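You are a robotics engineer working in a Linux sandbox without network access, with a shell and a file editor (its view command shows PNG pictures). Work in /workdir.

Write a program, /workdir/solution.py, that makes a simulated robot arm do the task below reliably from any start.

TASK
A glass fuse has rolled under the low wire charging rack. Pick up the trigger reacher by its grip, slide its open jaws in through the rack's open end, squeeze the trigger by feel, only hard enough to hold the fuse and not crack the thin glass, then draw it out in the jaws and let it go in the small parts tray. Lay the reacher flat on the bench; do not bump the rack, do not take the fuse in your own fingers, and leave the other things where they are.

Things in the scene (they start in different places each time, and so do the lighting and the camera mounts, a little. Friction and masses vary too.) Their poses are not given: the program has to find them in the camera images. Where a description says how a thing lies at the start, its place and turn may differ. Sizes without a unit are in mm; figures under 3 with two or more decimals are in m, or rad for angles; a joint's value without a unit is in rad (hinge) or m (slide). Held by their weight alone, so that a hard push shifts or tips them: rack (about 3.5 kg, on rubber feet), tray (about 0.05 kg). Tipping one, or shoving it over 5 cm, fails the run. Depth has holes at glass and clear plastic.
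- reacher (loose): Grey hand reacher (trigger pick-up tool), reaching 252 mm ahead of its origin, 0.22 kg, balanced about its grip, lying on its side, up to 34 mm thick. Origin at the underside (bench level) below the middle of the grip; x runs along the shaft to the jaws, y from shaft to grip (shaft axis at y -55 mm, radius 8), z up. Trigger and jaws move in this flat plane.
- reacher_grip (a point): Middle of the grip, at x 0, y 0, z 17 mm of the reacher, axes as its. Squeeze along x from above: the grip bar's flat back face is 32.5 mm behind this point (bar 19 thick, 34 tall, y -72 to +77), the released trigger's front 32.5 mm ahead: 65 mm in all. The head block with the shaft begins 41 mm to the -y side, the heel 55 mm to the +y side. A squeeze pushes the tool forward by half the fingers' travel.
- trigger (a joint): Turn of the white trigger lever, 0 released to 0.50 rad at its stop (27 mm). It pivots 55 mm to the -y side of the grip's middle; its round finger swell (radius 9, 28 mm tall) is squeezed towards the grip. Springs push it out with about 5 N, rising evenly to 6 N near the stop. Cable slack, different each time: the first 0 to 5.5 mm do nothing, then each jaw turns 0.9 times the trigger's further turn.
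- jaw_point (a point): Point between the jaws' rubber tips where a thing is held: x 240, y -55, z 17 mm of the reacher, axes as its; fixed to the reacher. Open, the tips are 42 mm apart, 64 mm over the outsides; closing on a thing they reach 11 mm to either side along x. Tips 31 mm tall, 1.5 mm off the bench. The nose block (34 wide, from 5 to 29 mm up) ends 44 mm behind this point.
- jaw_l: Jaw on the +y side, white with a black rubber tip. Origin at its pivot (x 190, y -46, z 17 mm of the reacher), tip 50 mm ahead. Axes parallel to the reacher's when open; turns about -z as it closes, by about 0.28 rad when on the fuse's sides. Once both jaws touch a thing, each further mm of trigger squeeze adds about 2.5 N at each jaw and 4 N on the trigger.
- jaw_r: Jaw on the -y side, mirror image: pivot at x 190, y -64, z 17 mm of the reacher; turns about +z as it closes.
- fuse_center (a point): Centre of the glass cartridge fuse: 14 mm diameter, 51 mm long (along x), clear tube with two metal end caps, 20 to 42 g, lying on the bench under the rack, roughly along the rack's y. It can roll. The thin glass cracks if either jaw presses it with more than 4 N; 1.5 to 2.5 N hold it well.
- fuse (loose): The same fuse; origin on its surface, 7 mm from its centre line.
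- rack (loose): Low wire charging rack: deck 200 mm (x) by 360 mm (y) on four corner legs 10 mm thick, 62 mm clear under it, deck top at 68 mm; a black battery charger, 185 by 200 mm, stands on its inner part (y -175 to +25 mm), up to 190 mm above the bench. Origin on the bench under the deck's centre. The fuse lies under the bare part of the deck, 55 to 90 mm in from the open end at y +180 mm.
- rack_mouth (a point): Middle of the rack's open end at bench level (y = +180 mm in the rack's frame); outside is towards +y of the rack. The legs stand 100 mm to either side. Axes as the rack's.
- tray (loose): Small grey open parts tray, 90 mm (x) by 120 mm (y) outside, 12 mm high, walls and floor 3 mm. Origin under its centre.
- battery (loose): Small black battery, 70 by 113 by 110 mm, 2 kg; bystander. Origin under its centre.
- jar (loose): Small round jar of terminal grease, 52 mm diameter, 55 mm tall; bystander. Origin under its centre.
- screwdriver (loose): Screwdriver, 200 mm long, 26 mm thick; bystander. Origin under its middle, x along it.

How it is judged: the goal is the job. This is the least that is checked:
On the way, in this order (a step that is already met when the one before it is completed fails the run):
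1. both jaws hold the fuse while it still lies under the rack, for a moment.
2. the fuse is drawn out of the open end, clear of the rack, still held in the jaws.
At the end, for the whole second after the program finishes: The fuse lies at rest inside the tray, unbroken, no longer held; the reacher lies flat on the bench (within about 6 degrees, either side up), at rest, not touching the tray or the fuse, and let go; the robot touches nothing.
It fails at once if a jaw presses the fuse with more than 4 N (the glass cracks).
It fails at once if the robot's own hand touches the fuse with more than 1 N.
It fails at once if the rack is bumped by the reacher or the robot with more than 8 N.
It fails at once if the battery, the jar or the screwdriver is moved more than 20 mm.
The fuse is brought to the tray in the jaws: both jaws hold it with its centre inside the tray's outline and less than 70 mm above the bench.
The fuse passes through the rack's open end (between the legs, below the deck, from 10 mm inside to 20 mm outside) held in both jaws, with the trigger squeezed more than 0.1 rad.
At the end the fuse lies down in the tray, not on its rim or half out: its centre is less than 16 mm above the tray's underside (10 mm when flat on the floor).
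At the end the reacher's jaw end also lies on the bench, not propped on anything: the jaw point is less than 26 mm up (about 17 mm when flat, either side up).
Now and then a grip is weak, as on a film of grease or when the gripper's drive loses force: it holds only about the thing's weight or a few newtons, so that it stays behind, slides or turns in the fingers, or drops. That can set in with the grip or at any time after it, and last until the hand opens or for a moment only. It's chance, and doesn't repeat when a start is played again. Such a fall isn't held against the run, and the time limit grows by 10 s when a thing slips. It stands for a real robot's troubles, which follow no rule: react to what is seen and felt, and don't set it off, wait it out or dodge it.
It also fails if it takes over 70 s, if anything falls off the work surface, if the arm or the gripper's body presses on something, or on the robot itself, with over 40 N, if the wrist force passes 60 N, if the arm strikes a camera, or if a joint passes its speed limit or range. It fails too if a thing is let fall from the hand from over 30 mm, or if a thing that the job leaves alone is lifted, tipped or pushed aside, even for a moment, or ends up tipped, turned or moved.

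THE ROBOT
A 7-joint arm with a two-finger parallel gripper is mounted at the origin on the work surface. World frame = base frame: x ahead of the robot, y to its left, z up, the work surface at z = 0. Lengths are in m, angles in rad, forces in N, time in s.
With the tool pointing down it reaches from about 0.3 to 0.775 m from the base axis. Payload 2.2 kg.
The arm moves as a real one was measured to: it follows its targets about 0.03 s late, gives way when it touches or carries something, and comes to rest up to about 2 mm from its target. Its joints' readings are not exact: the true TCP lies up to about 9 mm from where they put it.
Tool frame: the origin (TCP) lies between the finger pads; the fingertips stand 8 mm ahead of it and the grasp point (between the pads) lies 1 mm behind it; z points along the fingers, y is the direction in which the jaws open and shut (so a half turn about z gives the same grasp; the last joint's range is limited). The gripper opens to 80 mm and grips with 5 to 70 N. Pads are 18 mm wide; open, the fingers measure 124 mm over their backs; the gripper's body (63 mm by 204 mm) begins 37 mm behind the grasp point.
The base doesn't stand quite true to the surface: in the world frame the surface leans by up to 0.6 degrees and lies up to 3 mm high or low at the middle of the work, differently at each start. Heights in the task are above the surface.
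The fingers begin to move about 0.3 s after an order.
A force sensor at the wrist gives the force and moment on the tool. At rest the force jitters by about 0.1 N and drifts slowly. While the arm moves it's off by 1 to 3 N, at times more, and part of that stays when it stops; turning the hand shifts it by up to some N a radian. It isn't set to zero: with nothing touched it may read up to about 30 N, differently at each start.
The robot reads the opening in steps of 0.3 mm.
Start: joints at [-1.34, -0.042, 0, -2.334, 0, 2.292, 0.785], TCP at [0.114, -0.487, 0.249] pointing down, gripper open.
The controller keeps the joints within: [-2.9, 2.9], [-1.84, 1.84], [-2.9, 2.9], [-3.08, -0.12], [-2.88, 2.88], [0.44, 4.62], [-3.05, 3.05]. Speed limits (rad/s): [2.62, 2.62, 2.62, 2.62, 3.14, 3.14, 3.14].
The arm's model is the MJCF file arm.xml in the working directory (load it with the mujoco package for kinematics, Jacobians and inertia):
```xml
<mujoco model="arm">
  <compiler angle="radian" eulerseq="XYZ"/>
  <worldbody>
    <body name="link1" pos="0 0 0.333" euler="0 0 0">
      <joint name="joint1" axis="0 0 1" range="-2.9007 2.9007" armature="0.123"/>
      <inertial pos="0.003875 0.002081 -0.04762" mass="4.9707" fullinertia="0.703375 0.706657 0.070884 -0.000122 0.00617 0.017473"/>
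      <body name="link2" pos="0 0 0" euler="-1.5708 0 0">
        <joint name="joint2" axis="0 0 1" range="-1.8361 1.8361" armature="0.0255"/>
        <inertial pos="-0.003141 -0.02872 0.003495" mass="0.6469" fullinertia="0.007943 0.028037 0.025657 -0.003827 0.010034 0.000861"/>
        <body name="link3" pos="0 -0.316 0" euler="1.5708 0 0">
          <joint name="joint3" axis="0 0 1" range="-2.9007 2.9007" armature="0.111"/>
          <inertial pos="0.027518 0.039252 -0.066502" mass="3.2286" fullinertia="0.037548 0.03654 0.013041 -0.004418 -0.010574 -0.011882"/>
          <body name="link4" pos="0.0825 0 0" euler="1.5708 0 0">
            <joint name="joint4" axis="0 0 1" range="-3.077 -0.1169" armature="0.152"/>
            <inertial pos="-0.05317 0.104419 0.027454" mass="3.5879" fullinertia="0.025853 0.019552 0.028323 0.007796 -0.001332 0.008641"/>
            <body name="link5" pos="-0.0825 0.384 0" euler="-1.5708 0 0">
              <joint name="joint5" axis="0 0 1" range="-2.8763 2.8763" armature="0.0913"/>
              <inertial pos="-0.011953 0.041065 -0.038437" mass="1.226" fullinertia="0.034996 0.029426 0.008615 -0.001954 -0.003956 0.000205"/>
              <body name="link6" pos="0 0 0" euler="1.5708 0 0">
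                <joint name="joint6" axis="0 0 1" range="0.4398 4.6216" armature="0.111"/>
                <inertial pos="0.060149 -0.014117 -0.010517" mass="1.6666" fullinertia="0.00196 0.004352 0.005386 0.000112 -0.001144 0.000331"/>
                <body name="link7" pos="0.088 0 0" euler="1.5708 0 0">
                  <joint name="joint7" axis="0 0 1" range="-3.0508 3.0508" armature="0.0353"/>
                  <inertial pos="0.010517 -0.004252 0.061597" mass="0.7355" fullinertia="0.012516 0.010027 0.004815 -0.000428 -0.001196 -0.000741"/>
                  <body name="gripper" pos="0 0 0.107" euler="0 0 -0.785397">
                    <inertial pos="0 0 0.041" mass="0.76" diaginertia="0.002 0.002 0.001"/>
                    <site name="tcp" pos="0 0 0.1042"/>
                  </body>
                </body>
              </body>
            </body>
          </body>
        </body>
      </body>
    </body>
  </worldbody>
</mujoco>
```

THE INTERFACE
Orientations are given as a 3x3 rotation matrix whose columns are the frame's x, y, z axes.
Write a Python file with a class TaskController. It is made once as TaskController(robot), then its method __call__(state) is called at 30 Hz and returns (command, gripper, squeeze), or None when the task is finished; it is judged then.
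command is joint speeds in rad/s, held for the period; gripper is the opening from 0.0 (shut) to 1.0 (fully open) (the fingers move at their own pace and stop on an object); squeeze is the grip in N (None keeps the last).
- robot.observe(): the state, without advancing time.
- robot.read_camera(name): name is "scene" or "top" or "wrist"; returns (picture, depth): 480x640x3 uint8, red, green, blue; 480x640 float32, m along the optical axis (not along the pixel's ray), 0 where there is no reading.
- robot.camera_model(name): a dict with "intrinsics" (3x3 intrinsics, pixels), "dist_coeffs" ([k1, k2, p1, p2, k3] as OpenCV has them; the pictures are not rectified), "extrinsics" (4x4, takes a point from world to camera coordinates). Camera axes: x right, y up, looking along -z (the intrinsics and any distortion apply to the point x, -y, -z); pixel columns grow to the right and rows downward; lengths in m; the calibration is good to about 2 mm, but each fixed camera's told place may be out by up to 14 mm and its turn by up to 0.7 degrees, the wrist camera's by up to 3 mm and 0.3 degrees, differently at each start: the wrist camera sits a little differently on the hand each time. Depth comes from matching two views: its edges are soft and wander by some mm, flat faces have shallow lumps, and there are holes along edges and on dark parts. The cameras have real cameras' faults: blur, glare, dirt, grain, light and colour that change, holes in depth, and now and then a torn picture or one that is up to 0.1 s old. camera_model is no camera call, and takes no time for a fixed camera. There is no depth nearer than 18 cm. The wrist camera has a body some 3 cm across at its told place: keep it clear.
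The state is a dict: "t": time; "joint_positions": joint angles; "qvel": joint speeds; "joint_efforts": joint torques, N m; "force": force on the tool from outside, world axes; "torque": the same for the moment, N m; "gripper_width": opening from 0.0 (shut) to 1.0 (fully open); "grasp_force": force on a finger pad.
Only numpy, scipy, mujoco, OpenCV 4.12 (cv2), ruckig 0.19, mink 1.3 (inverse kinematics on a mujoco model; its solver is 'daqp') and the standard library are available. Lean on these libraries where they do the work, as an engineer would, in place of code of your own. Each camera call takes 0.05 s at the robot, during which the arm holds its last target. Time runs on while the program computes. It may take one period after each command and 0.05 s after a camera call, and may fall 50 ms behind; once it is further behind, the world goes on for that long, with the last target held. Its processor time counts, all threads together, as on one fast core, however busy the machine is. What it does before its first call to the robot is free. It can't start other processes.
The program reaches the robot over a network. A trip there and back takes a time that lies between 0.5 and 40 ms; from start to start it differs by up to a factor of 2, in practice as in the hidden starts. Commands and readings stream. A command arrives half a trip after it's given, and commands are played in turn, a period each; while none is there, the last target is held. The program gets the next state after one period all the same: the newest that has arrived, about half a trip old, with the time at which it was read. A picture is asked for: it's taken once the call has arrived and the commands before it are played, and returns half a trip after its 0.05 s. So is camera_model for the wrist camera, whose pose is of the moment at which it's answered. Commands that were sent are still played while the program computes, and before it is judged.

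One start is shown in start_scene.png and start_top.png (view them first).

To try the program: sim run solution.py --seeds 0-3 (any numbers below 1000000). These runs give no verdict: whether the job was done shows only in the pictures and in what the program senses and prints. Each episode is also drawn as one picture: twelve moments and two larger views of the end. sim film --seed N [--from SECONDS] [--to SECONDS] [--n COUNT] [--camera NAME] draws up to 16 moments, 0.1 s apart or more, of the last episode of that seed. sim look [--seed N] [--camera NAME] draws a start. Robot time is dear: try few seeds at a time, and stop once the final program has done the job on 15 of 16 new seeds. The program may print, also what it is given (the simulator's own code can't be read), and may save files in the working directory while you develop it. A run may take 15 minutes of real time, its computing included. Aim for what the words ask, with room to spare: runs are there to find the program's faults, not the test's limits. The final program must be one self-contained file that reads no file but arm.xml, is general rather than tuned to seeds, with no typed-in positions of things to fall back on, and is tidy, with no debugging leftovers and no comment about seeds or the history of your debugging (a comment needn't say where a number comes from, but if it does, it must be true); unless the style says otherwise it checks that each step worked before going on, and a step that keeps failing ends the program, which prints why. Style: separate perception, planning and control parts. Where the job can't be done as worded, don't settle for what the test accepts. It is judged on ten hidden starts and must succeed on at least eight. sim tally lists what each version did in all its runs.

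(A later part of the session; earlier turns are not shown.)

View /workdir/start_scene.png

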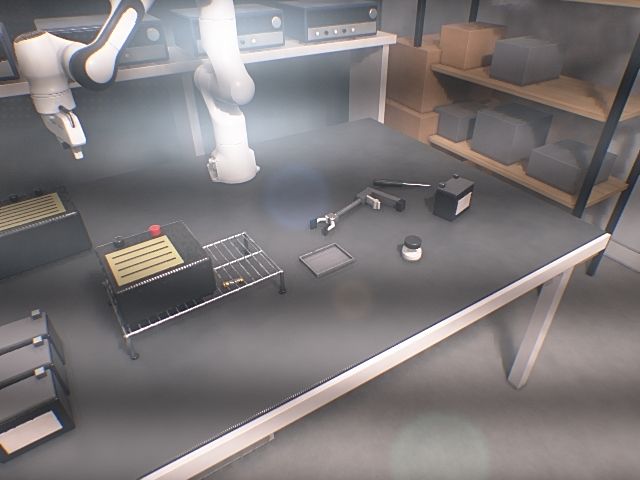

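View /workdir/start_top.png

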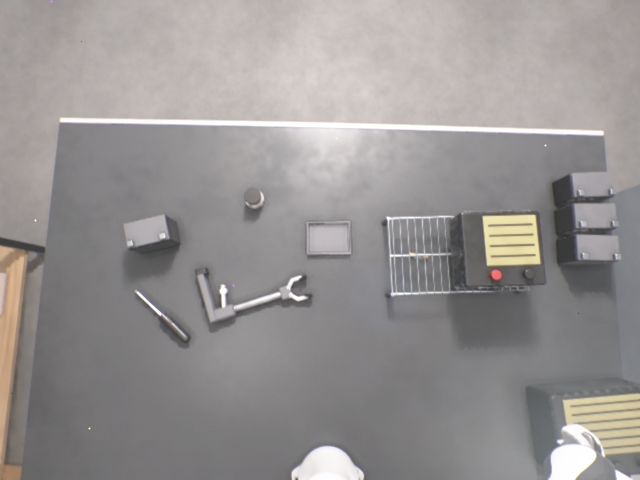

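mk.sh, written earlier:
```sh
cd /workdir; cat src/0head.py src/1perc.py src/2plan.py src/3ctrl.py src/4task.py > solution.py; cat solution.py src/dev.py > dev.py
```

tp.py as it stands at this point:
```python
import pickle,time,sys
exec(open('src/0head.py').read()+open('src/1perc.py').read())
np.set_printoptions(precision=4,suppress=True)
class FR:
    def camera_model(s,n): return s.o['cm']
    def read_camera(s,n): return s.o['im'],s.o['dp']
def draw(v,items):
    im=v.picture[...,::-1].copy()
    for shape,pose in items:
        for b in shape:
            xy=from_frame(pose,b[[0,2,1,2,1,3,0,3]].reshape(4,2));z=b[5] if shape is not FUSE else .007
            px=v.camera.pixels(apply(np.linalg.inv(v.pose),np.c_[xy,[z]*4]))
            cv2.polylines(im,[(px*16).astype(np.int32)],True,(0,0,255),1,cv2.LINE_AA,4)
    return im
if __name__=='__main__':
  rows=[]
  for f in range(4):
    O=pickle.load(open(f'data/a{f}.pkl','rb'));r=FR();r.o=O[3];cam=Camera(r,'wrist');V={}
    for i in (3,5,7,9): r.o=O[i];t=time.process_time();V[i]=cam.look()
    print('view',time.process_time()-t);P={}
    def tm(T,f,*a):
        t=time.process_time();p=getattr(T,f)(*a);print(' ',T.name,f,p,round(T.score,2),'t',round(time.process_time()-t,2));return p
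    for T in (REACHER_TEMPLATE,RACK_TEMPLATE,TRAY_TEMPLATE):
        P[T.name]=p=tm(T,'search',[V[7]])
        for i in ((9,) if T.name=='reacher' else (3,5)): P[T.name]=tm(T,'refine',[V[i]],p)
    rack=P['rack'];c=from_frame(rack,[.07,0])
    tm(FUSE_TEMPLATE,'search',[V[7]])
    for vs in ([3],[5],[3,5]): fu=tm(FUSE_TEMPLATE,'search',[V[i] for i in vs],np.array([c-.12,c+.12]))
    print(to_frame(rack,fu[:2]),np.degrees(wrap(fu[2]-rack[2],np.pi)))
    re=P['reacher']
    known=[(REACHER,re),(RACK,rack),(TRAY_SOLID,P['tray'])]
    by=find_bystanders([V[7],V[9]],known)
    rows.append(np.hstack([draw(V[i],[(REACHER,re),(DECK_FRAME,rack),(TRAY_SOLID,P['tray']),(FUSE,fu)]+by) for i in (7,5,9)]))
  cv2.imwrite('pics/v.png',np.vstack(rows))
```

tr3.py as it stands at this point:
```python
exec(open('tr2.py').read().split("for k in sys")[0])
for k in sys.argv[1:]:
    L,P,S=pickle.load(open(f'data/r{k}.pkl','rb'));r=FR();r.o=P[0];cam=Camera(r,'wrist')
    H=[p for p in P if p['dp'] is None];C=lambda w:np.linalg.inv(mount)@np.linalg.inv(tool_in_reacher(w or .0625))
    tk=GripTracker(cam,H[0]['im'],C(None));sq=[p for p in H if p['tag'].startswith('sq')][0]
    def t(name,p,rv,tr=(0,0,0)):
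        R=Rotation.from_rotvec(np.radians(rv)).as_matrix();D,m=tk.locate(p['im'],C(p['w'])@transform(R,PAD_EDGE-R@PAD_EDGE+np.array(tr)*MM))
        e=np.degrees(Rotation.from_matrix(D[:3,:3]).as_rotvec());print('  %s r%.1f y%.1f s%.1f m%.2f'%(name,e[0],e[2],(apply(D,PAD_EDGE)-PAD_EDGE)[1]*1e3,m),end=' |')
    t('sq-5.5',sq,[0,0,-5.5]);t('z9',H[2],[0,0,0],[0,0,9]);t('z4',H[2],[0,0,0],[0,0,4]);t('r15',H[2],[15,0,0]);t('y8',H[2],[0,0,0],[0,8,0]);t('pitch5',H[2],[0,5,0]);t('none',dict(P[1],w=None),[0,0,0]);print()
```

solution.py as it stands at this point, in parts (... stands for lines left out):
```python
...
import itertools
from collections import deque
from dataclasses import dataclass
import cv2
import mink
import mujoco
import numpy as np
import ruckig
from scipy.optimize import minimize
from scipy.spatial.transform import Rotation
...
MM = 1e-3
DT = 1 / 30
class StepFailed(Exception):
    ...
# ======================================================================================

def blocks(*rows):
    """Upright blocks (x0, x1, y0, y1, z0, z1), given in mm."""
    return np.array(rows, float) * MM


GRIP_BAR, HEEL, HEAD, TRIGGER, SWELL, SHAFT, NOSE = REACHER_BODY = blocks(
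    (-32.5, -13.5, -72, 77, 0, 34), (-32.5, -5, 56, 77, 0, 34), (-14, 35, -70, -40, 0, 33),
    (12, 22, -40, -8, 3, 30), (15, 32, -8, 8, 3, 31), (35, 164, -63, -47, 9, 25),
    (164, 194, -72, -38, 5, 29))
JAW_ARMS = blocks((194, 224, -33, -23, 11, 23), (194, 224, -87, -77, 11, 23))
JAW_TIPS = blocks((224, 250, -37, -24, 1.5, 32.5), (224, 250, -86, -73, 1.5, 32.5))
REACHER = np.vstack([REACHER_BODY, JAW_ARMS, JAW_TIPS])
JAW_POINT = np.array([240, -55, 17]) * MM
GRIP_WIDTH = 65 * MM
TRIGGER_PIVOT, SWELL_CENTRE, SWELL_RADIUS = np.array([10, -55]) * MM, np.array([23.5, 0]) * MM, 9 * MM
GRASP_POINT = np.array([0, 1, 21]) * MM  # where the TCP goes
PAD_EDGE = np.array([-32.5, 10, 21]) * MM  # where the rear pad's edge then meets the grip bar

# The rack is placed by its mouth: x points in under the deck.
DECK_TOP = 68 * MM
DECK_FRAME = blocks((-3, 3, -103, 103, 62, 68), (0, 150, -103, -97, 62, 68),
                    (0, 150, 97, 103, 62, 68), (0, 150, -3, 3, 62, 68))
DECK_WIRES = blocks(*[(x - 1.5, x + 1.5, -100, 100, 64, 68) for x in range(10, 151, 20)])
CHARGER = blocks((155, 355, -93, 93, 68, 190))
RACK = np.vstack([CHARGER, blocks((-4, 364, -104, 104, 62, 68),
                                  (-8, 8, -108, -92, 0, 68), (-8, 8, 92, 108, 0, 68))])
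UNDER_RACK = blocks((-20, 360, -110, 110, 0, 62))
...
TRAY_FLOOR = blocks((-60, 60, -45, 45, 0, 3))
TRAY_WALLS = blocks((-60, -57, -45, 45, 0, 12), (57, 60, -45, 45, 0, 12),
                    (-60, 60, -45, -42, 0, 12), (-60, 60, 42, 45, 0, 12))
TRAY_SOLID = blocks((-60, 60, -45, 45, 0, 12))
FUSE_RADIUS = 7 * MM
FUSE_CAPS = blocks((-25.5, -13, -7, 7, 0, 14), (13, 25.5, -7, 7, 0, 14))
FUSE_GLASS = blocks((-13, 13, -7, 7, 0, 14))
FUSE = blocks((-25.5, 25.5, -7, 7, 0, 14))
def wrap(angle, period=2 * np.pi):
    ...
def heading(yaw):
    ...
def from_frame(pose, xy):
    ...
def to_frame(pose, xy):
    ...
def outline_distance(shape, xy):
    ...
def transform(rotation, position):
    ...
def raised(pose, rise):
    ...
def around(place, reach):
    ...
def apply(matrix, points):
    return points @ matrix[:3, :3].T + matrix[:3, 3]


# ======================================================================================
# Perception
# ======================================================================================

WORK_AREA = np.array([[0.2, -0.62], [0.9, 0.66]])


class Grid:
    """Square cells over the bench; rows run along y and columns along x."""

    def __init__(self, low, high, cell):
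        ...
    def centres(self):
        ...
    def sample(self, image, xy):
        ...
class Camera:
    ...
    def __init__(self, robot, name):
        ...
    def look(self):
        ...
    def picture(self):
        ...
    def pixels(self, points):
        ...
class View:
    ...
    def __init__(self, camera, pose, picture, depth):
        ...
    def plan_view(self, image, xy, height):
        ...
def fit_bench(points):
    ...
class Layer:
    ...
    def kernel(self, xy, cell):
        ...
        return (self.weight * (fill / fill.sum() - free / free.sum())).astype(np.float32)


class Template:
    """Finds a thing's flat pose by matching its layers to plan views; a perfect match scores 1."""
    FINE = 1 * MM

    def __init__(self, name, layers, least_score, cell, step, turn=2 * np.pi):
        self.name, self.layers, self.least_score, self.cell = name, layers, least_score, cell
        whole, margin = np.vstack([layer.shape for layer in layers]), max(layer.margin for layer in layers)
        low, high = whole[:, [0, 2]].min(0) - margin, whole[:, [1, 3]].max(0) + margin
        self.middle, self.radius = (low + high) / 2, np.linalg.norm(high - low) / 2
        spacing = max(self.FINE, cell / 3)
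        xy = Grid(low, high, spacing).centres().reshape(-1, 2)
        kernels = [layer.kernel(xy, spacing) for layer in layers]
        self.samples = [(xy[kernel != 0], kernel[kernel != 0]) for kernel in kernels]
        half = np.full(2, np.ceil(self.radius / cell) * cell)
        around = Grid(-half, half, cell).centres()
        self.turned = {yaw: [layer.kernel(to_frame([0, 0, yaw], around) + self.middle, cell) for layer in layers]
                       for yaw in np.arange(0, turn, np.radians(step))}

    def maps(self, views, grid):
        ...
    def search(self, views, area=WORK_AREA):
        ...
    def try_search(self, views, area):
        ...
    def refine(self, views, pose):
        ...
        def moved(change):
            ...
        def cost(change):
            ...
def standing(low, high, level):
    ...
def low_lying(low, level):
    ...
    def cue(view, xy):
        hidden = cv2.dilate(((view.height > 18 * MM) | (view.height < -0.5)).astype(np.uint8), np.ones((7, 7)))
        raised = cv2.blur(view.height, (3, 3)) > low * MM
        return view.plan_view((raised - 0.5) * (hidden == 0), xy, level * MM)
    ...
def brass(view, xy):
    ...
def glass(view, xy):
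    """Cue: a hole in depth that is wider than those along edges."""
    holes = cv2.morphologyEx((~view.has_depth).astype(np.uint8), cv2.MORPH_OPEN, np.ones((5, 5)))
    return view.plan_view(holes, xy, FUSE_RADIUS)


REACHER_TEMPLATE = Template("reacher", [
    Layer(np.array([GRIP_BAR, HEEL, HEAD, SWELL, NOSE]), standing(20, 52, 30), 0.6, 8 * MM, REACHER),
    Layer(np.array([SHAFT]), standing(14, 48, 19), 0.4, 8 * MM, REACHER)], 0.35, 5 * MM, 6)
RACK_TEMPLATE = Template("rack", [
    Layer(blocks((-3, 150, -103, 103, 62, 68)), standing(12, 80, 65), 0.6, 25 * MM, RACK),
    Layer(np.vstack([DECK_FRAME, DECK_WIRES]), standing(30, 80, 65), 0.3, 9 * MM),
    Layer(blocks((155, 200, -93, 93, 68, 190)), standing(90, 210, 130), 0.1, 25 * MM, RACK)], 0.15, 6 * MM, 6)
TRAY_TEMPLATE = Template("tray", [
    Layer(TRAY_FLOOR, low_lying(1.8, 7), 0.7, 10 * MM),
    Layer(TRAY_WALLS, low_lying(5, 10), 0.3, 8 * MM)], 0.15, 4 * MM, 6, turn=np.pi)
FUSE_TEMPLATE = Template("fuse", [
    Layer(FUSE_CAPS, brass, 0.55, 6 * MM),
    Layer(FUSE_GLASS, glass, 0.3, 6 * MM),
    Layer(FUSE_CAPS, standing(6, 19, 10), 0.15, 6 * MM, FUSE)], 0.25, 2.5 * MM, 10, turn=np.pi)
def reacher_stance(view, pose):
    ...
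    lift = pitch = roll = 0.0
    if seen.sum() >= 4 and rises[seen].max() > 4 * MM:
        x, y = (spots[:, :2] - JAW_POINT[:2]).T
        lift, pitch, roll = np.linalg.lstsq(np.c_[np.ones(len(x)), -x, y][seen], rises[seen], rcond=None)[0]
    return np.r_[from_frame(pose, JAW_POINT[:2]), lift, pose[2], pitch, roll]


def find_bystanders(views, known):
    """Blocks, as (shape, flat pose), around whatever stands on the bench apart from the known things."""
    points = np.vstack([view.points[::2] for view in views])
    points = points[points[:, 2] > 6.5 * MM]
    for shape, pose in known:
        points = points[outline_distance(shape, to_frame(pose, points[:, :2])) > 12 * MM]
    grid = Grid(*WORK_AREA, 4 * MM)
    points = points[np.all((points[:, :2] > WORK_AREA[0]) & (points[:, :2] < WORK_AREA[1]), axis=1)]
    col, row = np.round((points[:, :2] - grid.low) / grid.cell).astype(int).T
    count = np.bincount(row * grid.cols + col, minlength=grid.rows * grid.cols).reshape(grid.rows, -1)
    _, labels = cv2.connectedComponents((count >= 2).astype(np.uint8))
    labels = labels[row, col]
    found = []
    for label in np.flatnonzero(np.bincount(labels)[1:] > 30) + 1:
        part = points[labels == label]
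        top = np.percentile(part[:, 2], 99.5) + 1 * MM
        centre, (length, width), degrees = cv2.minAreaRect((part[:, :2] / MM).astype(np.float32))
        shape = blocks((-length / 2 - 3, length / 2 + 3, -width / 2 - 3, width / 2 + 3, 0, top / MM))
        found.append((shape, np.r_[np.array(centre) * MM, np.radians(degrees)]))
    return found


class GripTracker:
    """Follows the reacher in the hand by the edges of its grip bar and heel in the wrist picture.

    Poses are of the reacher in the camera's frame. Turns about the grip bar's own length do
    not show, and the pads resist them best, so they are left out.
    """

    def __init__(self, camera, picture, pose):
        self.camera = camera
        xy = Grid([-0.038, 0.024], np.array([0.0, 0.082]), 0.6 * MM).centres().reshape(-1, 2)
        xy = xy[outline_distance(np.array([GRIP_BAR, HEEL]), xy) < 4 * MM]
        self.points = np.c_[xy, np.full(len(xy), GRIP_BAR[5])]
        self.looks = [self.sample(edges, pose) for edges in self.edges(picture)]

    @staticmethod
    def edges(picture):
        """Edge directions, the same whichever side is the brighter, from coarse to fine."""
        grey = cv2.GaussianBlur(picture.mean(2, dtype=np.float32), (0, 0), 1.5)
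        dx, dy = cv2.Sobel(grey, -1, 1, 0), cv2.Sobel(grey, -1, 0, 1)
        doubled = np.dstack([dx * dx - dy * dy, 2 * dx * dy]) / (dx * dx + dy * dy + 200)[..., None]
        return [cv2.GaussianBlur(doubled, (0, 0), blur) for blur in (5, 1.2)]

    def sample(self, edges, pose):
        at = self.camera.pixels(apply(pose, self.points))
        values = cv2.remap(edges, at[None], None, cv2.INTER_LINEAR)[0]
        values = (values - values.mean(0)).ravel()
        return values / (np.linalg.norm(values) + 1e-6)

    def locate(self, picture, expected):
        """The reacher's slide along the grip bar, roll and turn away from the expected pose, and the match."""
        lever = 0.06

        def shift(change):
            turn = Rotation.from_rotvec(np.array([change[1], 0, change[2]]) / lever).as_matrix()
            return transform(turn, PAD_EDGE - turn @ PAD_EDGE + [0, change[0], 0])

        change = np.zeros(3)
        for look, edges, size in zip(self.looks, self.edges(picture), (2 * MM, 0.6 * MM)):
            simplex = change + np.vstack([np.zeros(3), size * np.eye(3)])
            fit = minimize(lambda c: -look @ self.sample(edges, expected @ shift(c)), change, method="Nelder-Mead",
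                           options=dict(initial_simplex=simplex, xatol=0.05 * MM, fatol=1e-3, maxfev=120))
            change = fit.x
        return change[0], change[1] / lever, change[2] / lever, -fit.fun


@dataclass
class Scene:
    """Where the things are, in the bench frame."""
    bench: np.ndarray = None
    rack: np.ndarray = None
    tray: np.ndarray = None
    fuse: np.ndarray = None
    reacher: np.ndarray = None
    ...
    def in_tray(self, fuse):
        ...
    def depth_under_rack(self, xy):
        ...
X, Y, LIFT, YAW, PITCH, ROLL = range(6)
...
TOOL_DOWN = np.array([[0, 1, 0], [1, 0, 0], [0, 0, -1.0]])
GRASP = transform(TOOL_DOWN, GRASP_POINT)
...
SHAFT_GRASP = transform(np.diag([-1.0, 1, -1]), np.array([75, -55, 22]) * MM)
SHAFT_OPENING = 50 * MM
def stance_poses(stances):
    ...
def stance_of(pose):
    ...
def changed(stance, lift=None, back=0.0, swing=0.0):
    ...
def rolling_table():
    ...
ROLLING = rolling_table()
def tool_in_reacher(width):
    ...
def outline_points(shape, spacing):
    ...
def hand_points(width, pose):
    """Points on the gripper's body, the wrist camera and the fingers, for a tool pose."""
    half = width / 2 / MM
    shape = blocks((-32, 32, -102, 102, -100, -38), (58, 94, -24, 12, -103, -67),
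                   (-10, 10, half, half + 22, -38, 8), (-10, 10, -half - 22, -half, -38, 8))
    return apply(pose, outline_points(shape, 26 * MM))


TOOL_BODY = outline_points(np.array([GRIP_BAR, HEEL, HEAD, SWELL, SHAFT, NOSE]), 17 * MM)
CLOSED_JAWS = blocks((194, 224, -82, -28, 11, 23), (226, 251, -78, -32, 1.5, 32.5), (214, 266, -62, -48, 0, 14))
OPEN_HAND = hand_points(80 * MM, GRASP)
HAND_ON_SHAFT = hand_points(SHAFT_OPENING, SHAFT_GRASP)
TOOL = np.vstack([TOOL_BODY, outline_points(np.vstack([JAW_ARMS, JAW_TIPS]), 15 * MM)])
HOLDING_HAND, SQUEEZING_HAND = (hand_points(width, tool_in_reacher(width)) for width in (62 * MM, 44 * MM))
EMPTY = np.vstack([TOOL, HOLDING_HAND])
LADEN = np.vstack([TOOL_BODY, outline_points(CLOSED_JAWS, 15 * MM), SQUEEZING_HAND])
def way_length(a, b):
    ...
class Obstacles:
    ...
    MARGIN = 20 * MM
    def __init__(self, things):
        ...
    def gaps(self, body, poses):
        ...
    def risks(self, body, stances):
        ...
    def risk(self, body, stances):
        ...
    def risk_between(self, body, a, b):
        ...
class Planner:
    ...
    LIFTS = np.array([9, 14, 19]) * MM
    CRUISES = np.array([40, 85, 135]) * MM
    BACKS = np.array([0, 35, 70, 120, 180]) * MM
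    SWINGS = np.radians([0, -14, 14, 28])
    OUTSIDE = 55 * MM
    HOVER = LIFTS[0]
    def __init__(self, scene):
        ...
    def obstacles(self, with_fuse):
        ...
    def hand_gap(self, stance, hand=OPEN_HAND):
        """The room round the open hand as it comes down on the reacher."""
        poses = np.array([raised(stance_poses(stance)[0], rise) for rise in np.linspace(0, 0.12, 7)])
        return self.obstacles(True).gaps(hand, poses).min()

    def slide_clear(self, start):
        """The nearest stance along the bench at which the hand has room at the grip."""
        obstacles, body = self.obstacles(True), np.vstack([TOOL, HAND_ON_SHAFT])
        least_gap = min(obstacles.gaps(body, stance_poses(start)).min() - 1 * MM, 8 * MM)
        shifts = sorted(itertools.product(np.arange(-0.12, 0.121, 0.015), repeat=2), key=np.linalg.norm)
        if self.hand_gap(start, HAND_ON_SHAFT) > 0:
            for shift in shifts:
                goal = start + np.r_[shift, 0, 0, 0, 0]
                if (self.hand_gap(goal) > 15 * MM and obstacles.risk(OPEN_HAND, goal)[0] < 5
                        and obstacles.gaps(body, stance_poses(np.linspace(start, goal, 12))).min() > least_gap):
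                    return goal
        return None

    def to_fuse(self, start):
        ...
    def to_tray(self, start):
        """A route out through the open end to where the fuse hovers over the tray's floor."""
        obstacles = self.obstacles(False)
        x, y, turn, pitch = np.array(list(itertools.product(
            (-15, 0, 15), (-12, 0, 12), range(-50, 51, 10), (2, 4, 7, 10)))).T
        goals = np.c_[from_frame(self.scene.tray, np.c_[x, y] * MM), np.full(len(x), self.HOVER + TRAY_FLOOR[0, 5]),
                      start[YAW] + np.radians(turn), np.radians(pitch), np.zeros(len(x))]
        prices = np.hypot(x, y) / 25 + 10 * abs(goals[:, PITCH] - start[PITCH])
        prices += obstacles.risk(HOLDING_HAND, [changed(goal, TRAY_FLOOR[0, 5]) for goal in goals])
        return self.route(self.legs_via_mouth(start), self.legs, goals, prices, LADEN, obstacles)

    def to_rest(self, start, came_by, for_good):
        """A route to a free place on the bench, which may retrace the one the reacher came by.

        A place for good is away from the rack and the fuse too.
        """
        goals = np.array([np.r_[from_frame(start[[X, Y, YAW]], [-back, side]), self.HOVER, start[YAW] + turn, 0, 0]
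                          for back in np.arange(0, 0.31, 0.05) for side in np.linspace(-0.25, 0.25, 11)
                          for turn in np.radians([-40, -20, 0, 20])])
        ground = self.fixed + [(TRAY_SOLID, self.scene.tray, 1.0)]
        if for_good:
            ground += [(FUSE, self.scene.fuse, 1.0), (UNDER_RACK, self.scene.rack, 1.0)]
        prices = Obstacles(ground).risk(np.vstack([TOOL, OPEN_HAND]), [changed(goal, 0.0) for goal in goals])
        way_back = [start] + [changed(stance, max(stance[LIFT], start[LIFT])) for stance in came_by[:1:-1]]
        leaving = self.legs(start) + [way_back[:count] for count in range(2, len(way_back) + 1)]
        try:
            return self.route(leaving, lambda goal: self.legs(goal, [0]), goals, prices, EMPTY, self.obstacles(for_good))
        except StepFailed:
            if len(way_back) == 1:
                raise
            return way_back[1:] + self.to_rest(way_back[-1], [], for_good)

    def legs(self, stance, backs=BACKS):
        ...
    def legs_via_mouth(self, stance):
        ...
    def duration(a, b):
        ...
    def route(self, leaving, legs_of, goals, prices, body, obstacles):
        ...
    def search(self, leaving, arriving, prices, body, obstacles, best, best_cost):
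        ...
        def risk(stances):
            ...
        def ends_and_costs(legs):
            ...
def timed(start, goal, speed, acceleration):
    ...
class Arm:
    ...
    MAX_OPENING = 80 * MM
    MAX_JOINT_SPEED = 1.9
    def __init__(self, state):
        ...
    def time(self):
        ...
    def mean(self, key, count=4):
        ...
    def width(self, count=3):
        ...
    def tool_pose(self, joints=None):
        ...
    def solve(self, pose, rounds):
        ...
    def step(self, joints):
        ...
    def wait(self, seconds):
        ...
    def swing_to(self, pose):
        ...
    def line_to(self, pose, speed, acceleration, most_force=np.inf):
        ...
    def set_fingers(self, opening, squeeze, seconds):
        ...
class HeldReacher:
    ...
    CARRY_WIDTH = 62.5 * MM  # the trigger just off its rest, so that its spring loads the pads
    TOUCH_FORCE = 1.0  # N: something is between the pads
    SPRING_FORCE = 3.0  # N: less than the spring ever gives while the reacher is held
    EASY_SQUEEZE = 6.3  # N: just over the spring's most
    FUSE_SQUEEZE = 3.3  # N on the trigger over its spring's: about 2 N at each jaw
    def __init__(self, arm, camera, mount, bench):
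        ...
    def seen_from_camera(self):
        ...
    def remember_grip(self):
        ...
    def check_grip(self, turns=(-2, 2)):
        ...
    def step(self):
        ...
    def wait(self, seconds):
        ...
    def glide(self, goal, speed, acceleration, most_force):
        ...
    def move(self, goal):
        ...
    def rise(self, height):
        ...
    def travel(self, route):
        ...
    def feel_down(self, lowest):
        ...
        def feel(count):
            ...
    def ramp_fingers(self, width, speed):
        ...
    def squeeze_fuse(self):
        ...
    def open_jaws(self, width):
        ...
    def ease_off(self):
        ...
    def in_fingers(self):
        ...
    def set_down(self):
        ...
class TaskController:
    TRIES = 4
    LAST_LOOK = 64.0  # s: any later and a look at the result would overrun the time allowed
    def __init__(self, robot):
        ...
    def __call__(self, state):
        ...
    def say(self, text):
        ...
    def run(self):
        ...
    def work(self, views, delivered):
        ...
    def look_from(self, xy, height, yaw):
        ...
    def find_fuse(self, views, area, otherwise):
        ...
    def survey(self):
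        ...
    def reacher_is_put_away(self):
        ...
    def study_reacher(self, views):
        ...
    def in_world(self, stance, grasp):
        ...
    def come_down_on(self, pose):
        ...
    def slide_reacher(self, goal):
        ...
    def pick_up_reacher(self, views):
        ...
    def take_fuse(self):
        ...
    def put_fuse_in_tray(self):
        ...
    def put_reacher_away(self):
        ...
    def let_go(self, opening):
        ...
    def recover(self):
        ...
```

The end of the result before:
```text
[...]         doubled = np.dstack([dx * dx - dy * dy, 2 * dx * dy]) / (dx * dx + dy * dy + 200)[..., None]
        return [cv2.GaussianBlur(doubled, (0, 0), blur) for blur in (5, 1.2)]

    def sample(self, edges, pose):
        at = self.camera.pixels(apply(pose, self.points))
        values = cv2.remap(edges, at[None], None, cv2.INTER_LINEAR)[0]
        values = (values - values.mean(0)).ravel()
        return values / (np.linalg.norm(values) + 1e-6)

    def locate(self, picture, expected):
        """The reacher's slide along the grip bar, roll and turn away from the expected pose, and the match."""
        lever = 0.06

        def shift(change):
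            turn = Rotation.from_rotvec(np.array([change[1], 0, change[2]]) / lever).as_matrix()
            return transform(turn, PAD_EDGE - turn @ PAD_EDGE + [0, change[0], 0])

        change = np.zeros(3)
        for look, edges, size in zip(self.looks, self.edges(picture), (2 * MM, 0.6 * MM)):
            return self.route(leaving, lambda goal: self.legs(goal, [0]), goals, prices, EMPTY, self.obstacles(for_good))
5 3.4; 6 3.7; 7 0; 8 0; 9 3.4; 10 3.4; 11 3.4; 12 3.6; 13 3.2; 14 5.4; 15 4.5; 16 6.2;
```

```bash
cd /workdir; python - <<'E'
def sub(s,a,b):
    assert s.count(a)==1,(a,s.count(a));return s.replace(a,b)
s=open('src/0head.py').read()
s=sub(s,"DECK_TOP = 68 * MM\n","")
a=s.index('GRIP_BAR, HEEL');b=s.index('JAW_ARMS =')
s=s[:a]+'''GRIP_BAR, HEEL, HEAD, SWELL, SHAFT, NOSE = REACHER_BODY = blocks(
    (-32.5, -13.5, -72, 77, 0, 34), (-32.5, -5, 56, 77, 0, 34), (-14, 35, -70, -40, 0, 33),
    (15, 32, -8, 8, 3, 31), (35, 164, -63, -47, 9, 25), (164, 194, -72, -38, 5, 29))
TRIGGER_LEVER = blocks((8, 22, -40, -8, 3, 30), (21, 30, 8, 16, 3, 30))
'''+s[b:]
s=sub(s,"[REACHER_BODY, JAW_ARMS","[REACHER_BODY, TRIGGER_LEVER, JAW_ARMS")
open('src/0head.py','w').write(s)
s=open('src/1perc.py').read()
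s=sub(s,"        around = Grid(-half, half, cell).centres()","        window = Grid(-half, half, cell).centres()");s=sub(s,"yaw], around) +","yaw], window) +")
s=sub(s,"        raised = cv2.blur","        proud = cv2.blur");s=sub(s,"(raised - 0.5)","(proud - 0.5)")
s=sub(s,"least_score, cell, step, turn=2 * np.pi)","least_score, cell, step_degrees, period=2 * np.pi)");s=sub(s,"np.arange(0, turn, np.radians(step))","np.arange(0, period, np.radians(step_degrees))")
s=sub(s,"], 0.35, 5 * MM, 6)","],\n    least_score=0.35, cell=5 * MM, step_degrees=6)")
s=sub(s,"], 0.15, 6 * MM, 6)","],\n    least_score=0.15, cell=6 * MM, step_degrees=6)")
s=sub(s,"], 0.15, 4 * MM, 6, turn=np.pi)","],\n    least_score=0.15, cell=4 * MM, step_degrees=6, period=np.pi)")
s=sub(s,"], 0.25, 2.5 * MM, 10, turn=np.pi)","],\n    least_score=0.25, cell=2.5 * MM, step_degrees=10, period=np.pi)")
s=sub(s,"WORK_AREA = np.array([[0.2, -0.62], [0.9, 0.66]])","WORK_AREA = np.array([[0.2, -0.62], [0.9, 0.66]])  # the part of the bench that is searched")
open('src/1perc.py','w').write(s)
s=open('src/2plan.py').read()
s=sub(s,"outline_points(np.array([GRIP_BAR, HEEL, HEAD, SWELL, SHAFT, NOSE]), 17","outline_points(REACHER_BODY, 17")
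s=sub(s,"""        try:
            return self.route(leaving, lambda goal: self.legs(goal, [0]), goals, prices, EMPTY, self.obstacles(for_good))""","""        obstacles = self.obstacles(with_fuse=for_good)
        try:
            return self.route(leaving, lambda goal: self.legs(goal, [0]), goals, prices, EMPTY, obstacles)""")
s=s.replace("self.obstacles(True)","self.obstacles(with_fuse=True)").replace("self.obstacles(False)","self.obstacles(with_fuse=False)")
open('src/2plan.py','w').write(s)
E
sh mk.sh; awk 'length>120' solution.py; sed -n '/^# Planning/,$p' solution.py | sed -n '1,400p' | grep -n "def \|class " | head -0
cat > reg.py <<'E'
import pickle,sys
from tp import *
for k in range(5,17):
    L,P,S=pickle.load(open(f'data/r{k}.pkl','rb'));W=[p for p in P if p['dp'] is not None];r=FR();r.o=W[0];cam=Camera(r,'wrist');V=[]
    for r.o in W[:4]: V.append(cam.look())
    s=S[0];fu=FUSE_TEMPLATE.search([V[1]],around(s['fuse'],.14));re=REACHER_TEMPLATE.refine([V[3]],REACHER_TEMPLATE.search([V[0]]))
    print(k,np.round((fu-s['fuse'])*1000)[:2],np.round((from_frame(re,JAW_POINT[:2])-s['reacher'][:2])*1000,1),[[(round(b[0,5]*1000),*np.round(p[:2]*1000).astype(int).tolist()) for b,p in x['bystanders'] if p[1]>-.45] for x in (S if k>13 else S[:1])])
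E
python reg.py
```

```text
5 [-0.  0.] [ 0.1 -0. ] [[(58, 704, 185), (28, 425, 444), (111, 652, 453)]]
6 [-0. -0.] [ 0.1 -0.1] [[(58, 766, 151), (111, 567, 412), (29, 385, 401)]]
7 [-0.  0.] [-0.  0.] [[(58, 731, 216), (112, 624, 434), (28, 421, 420), (18, 539, 452)]]
8 [0. 0.] [ 0.1 -0.1] [[(58, 787, 225), (112, 614, 438), (28, 401, 419)]]
9 [ 0. -0.] [0. 0.] [[(58, 734, 173), (28, 410, 455), (108, 640, 465)]]
10 [ 0. -0.] [-0.  -0.1] [[(58, 731, 218), (112, 623, 435), (28, 426, 423), (18, 527, 449)]]
11 [0. 0.] [ 0.  -0.1] [[(58, 787, 225), (112, 614, 438), (28, 401, 420)]]
12 [-0.  0.] [-0.1  0. ] [[(58, 783, 173), (111, 613, 430), (27, 415, 443), (17, 510, 504)]]
13 [0. 0.] [ 0.1 -0.1] [[(58, 715, 220), (28, 336, 432), (110, 655, 458), (16, 401, 524)]]
14 [0. 0.] [-0.1  0. ] [[(58, 749, 219), (28, 429, 457), (111, 617, 478)], [(58, 748, 216), (28, 418, 457), (111, 617, 479), (16, 522, 499)]]
15 [-0.  0.] [ 0.1 -0.1] [[(58, 768, 165), (110, 628, 425), (28, 387, 429)], [(58, 768, 165), (110, 632, 425), (28, 388, 428)]]
16 [ 0. -0.] [ 0.1 -0. ] [[(58, 754, 227), (28, 376, 395), (111, 582, 473)], [(58, 753, 228), (28, 377, 393), (15, 440, 444), (110, 581, 473)]]
```

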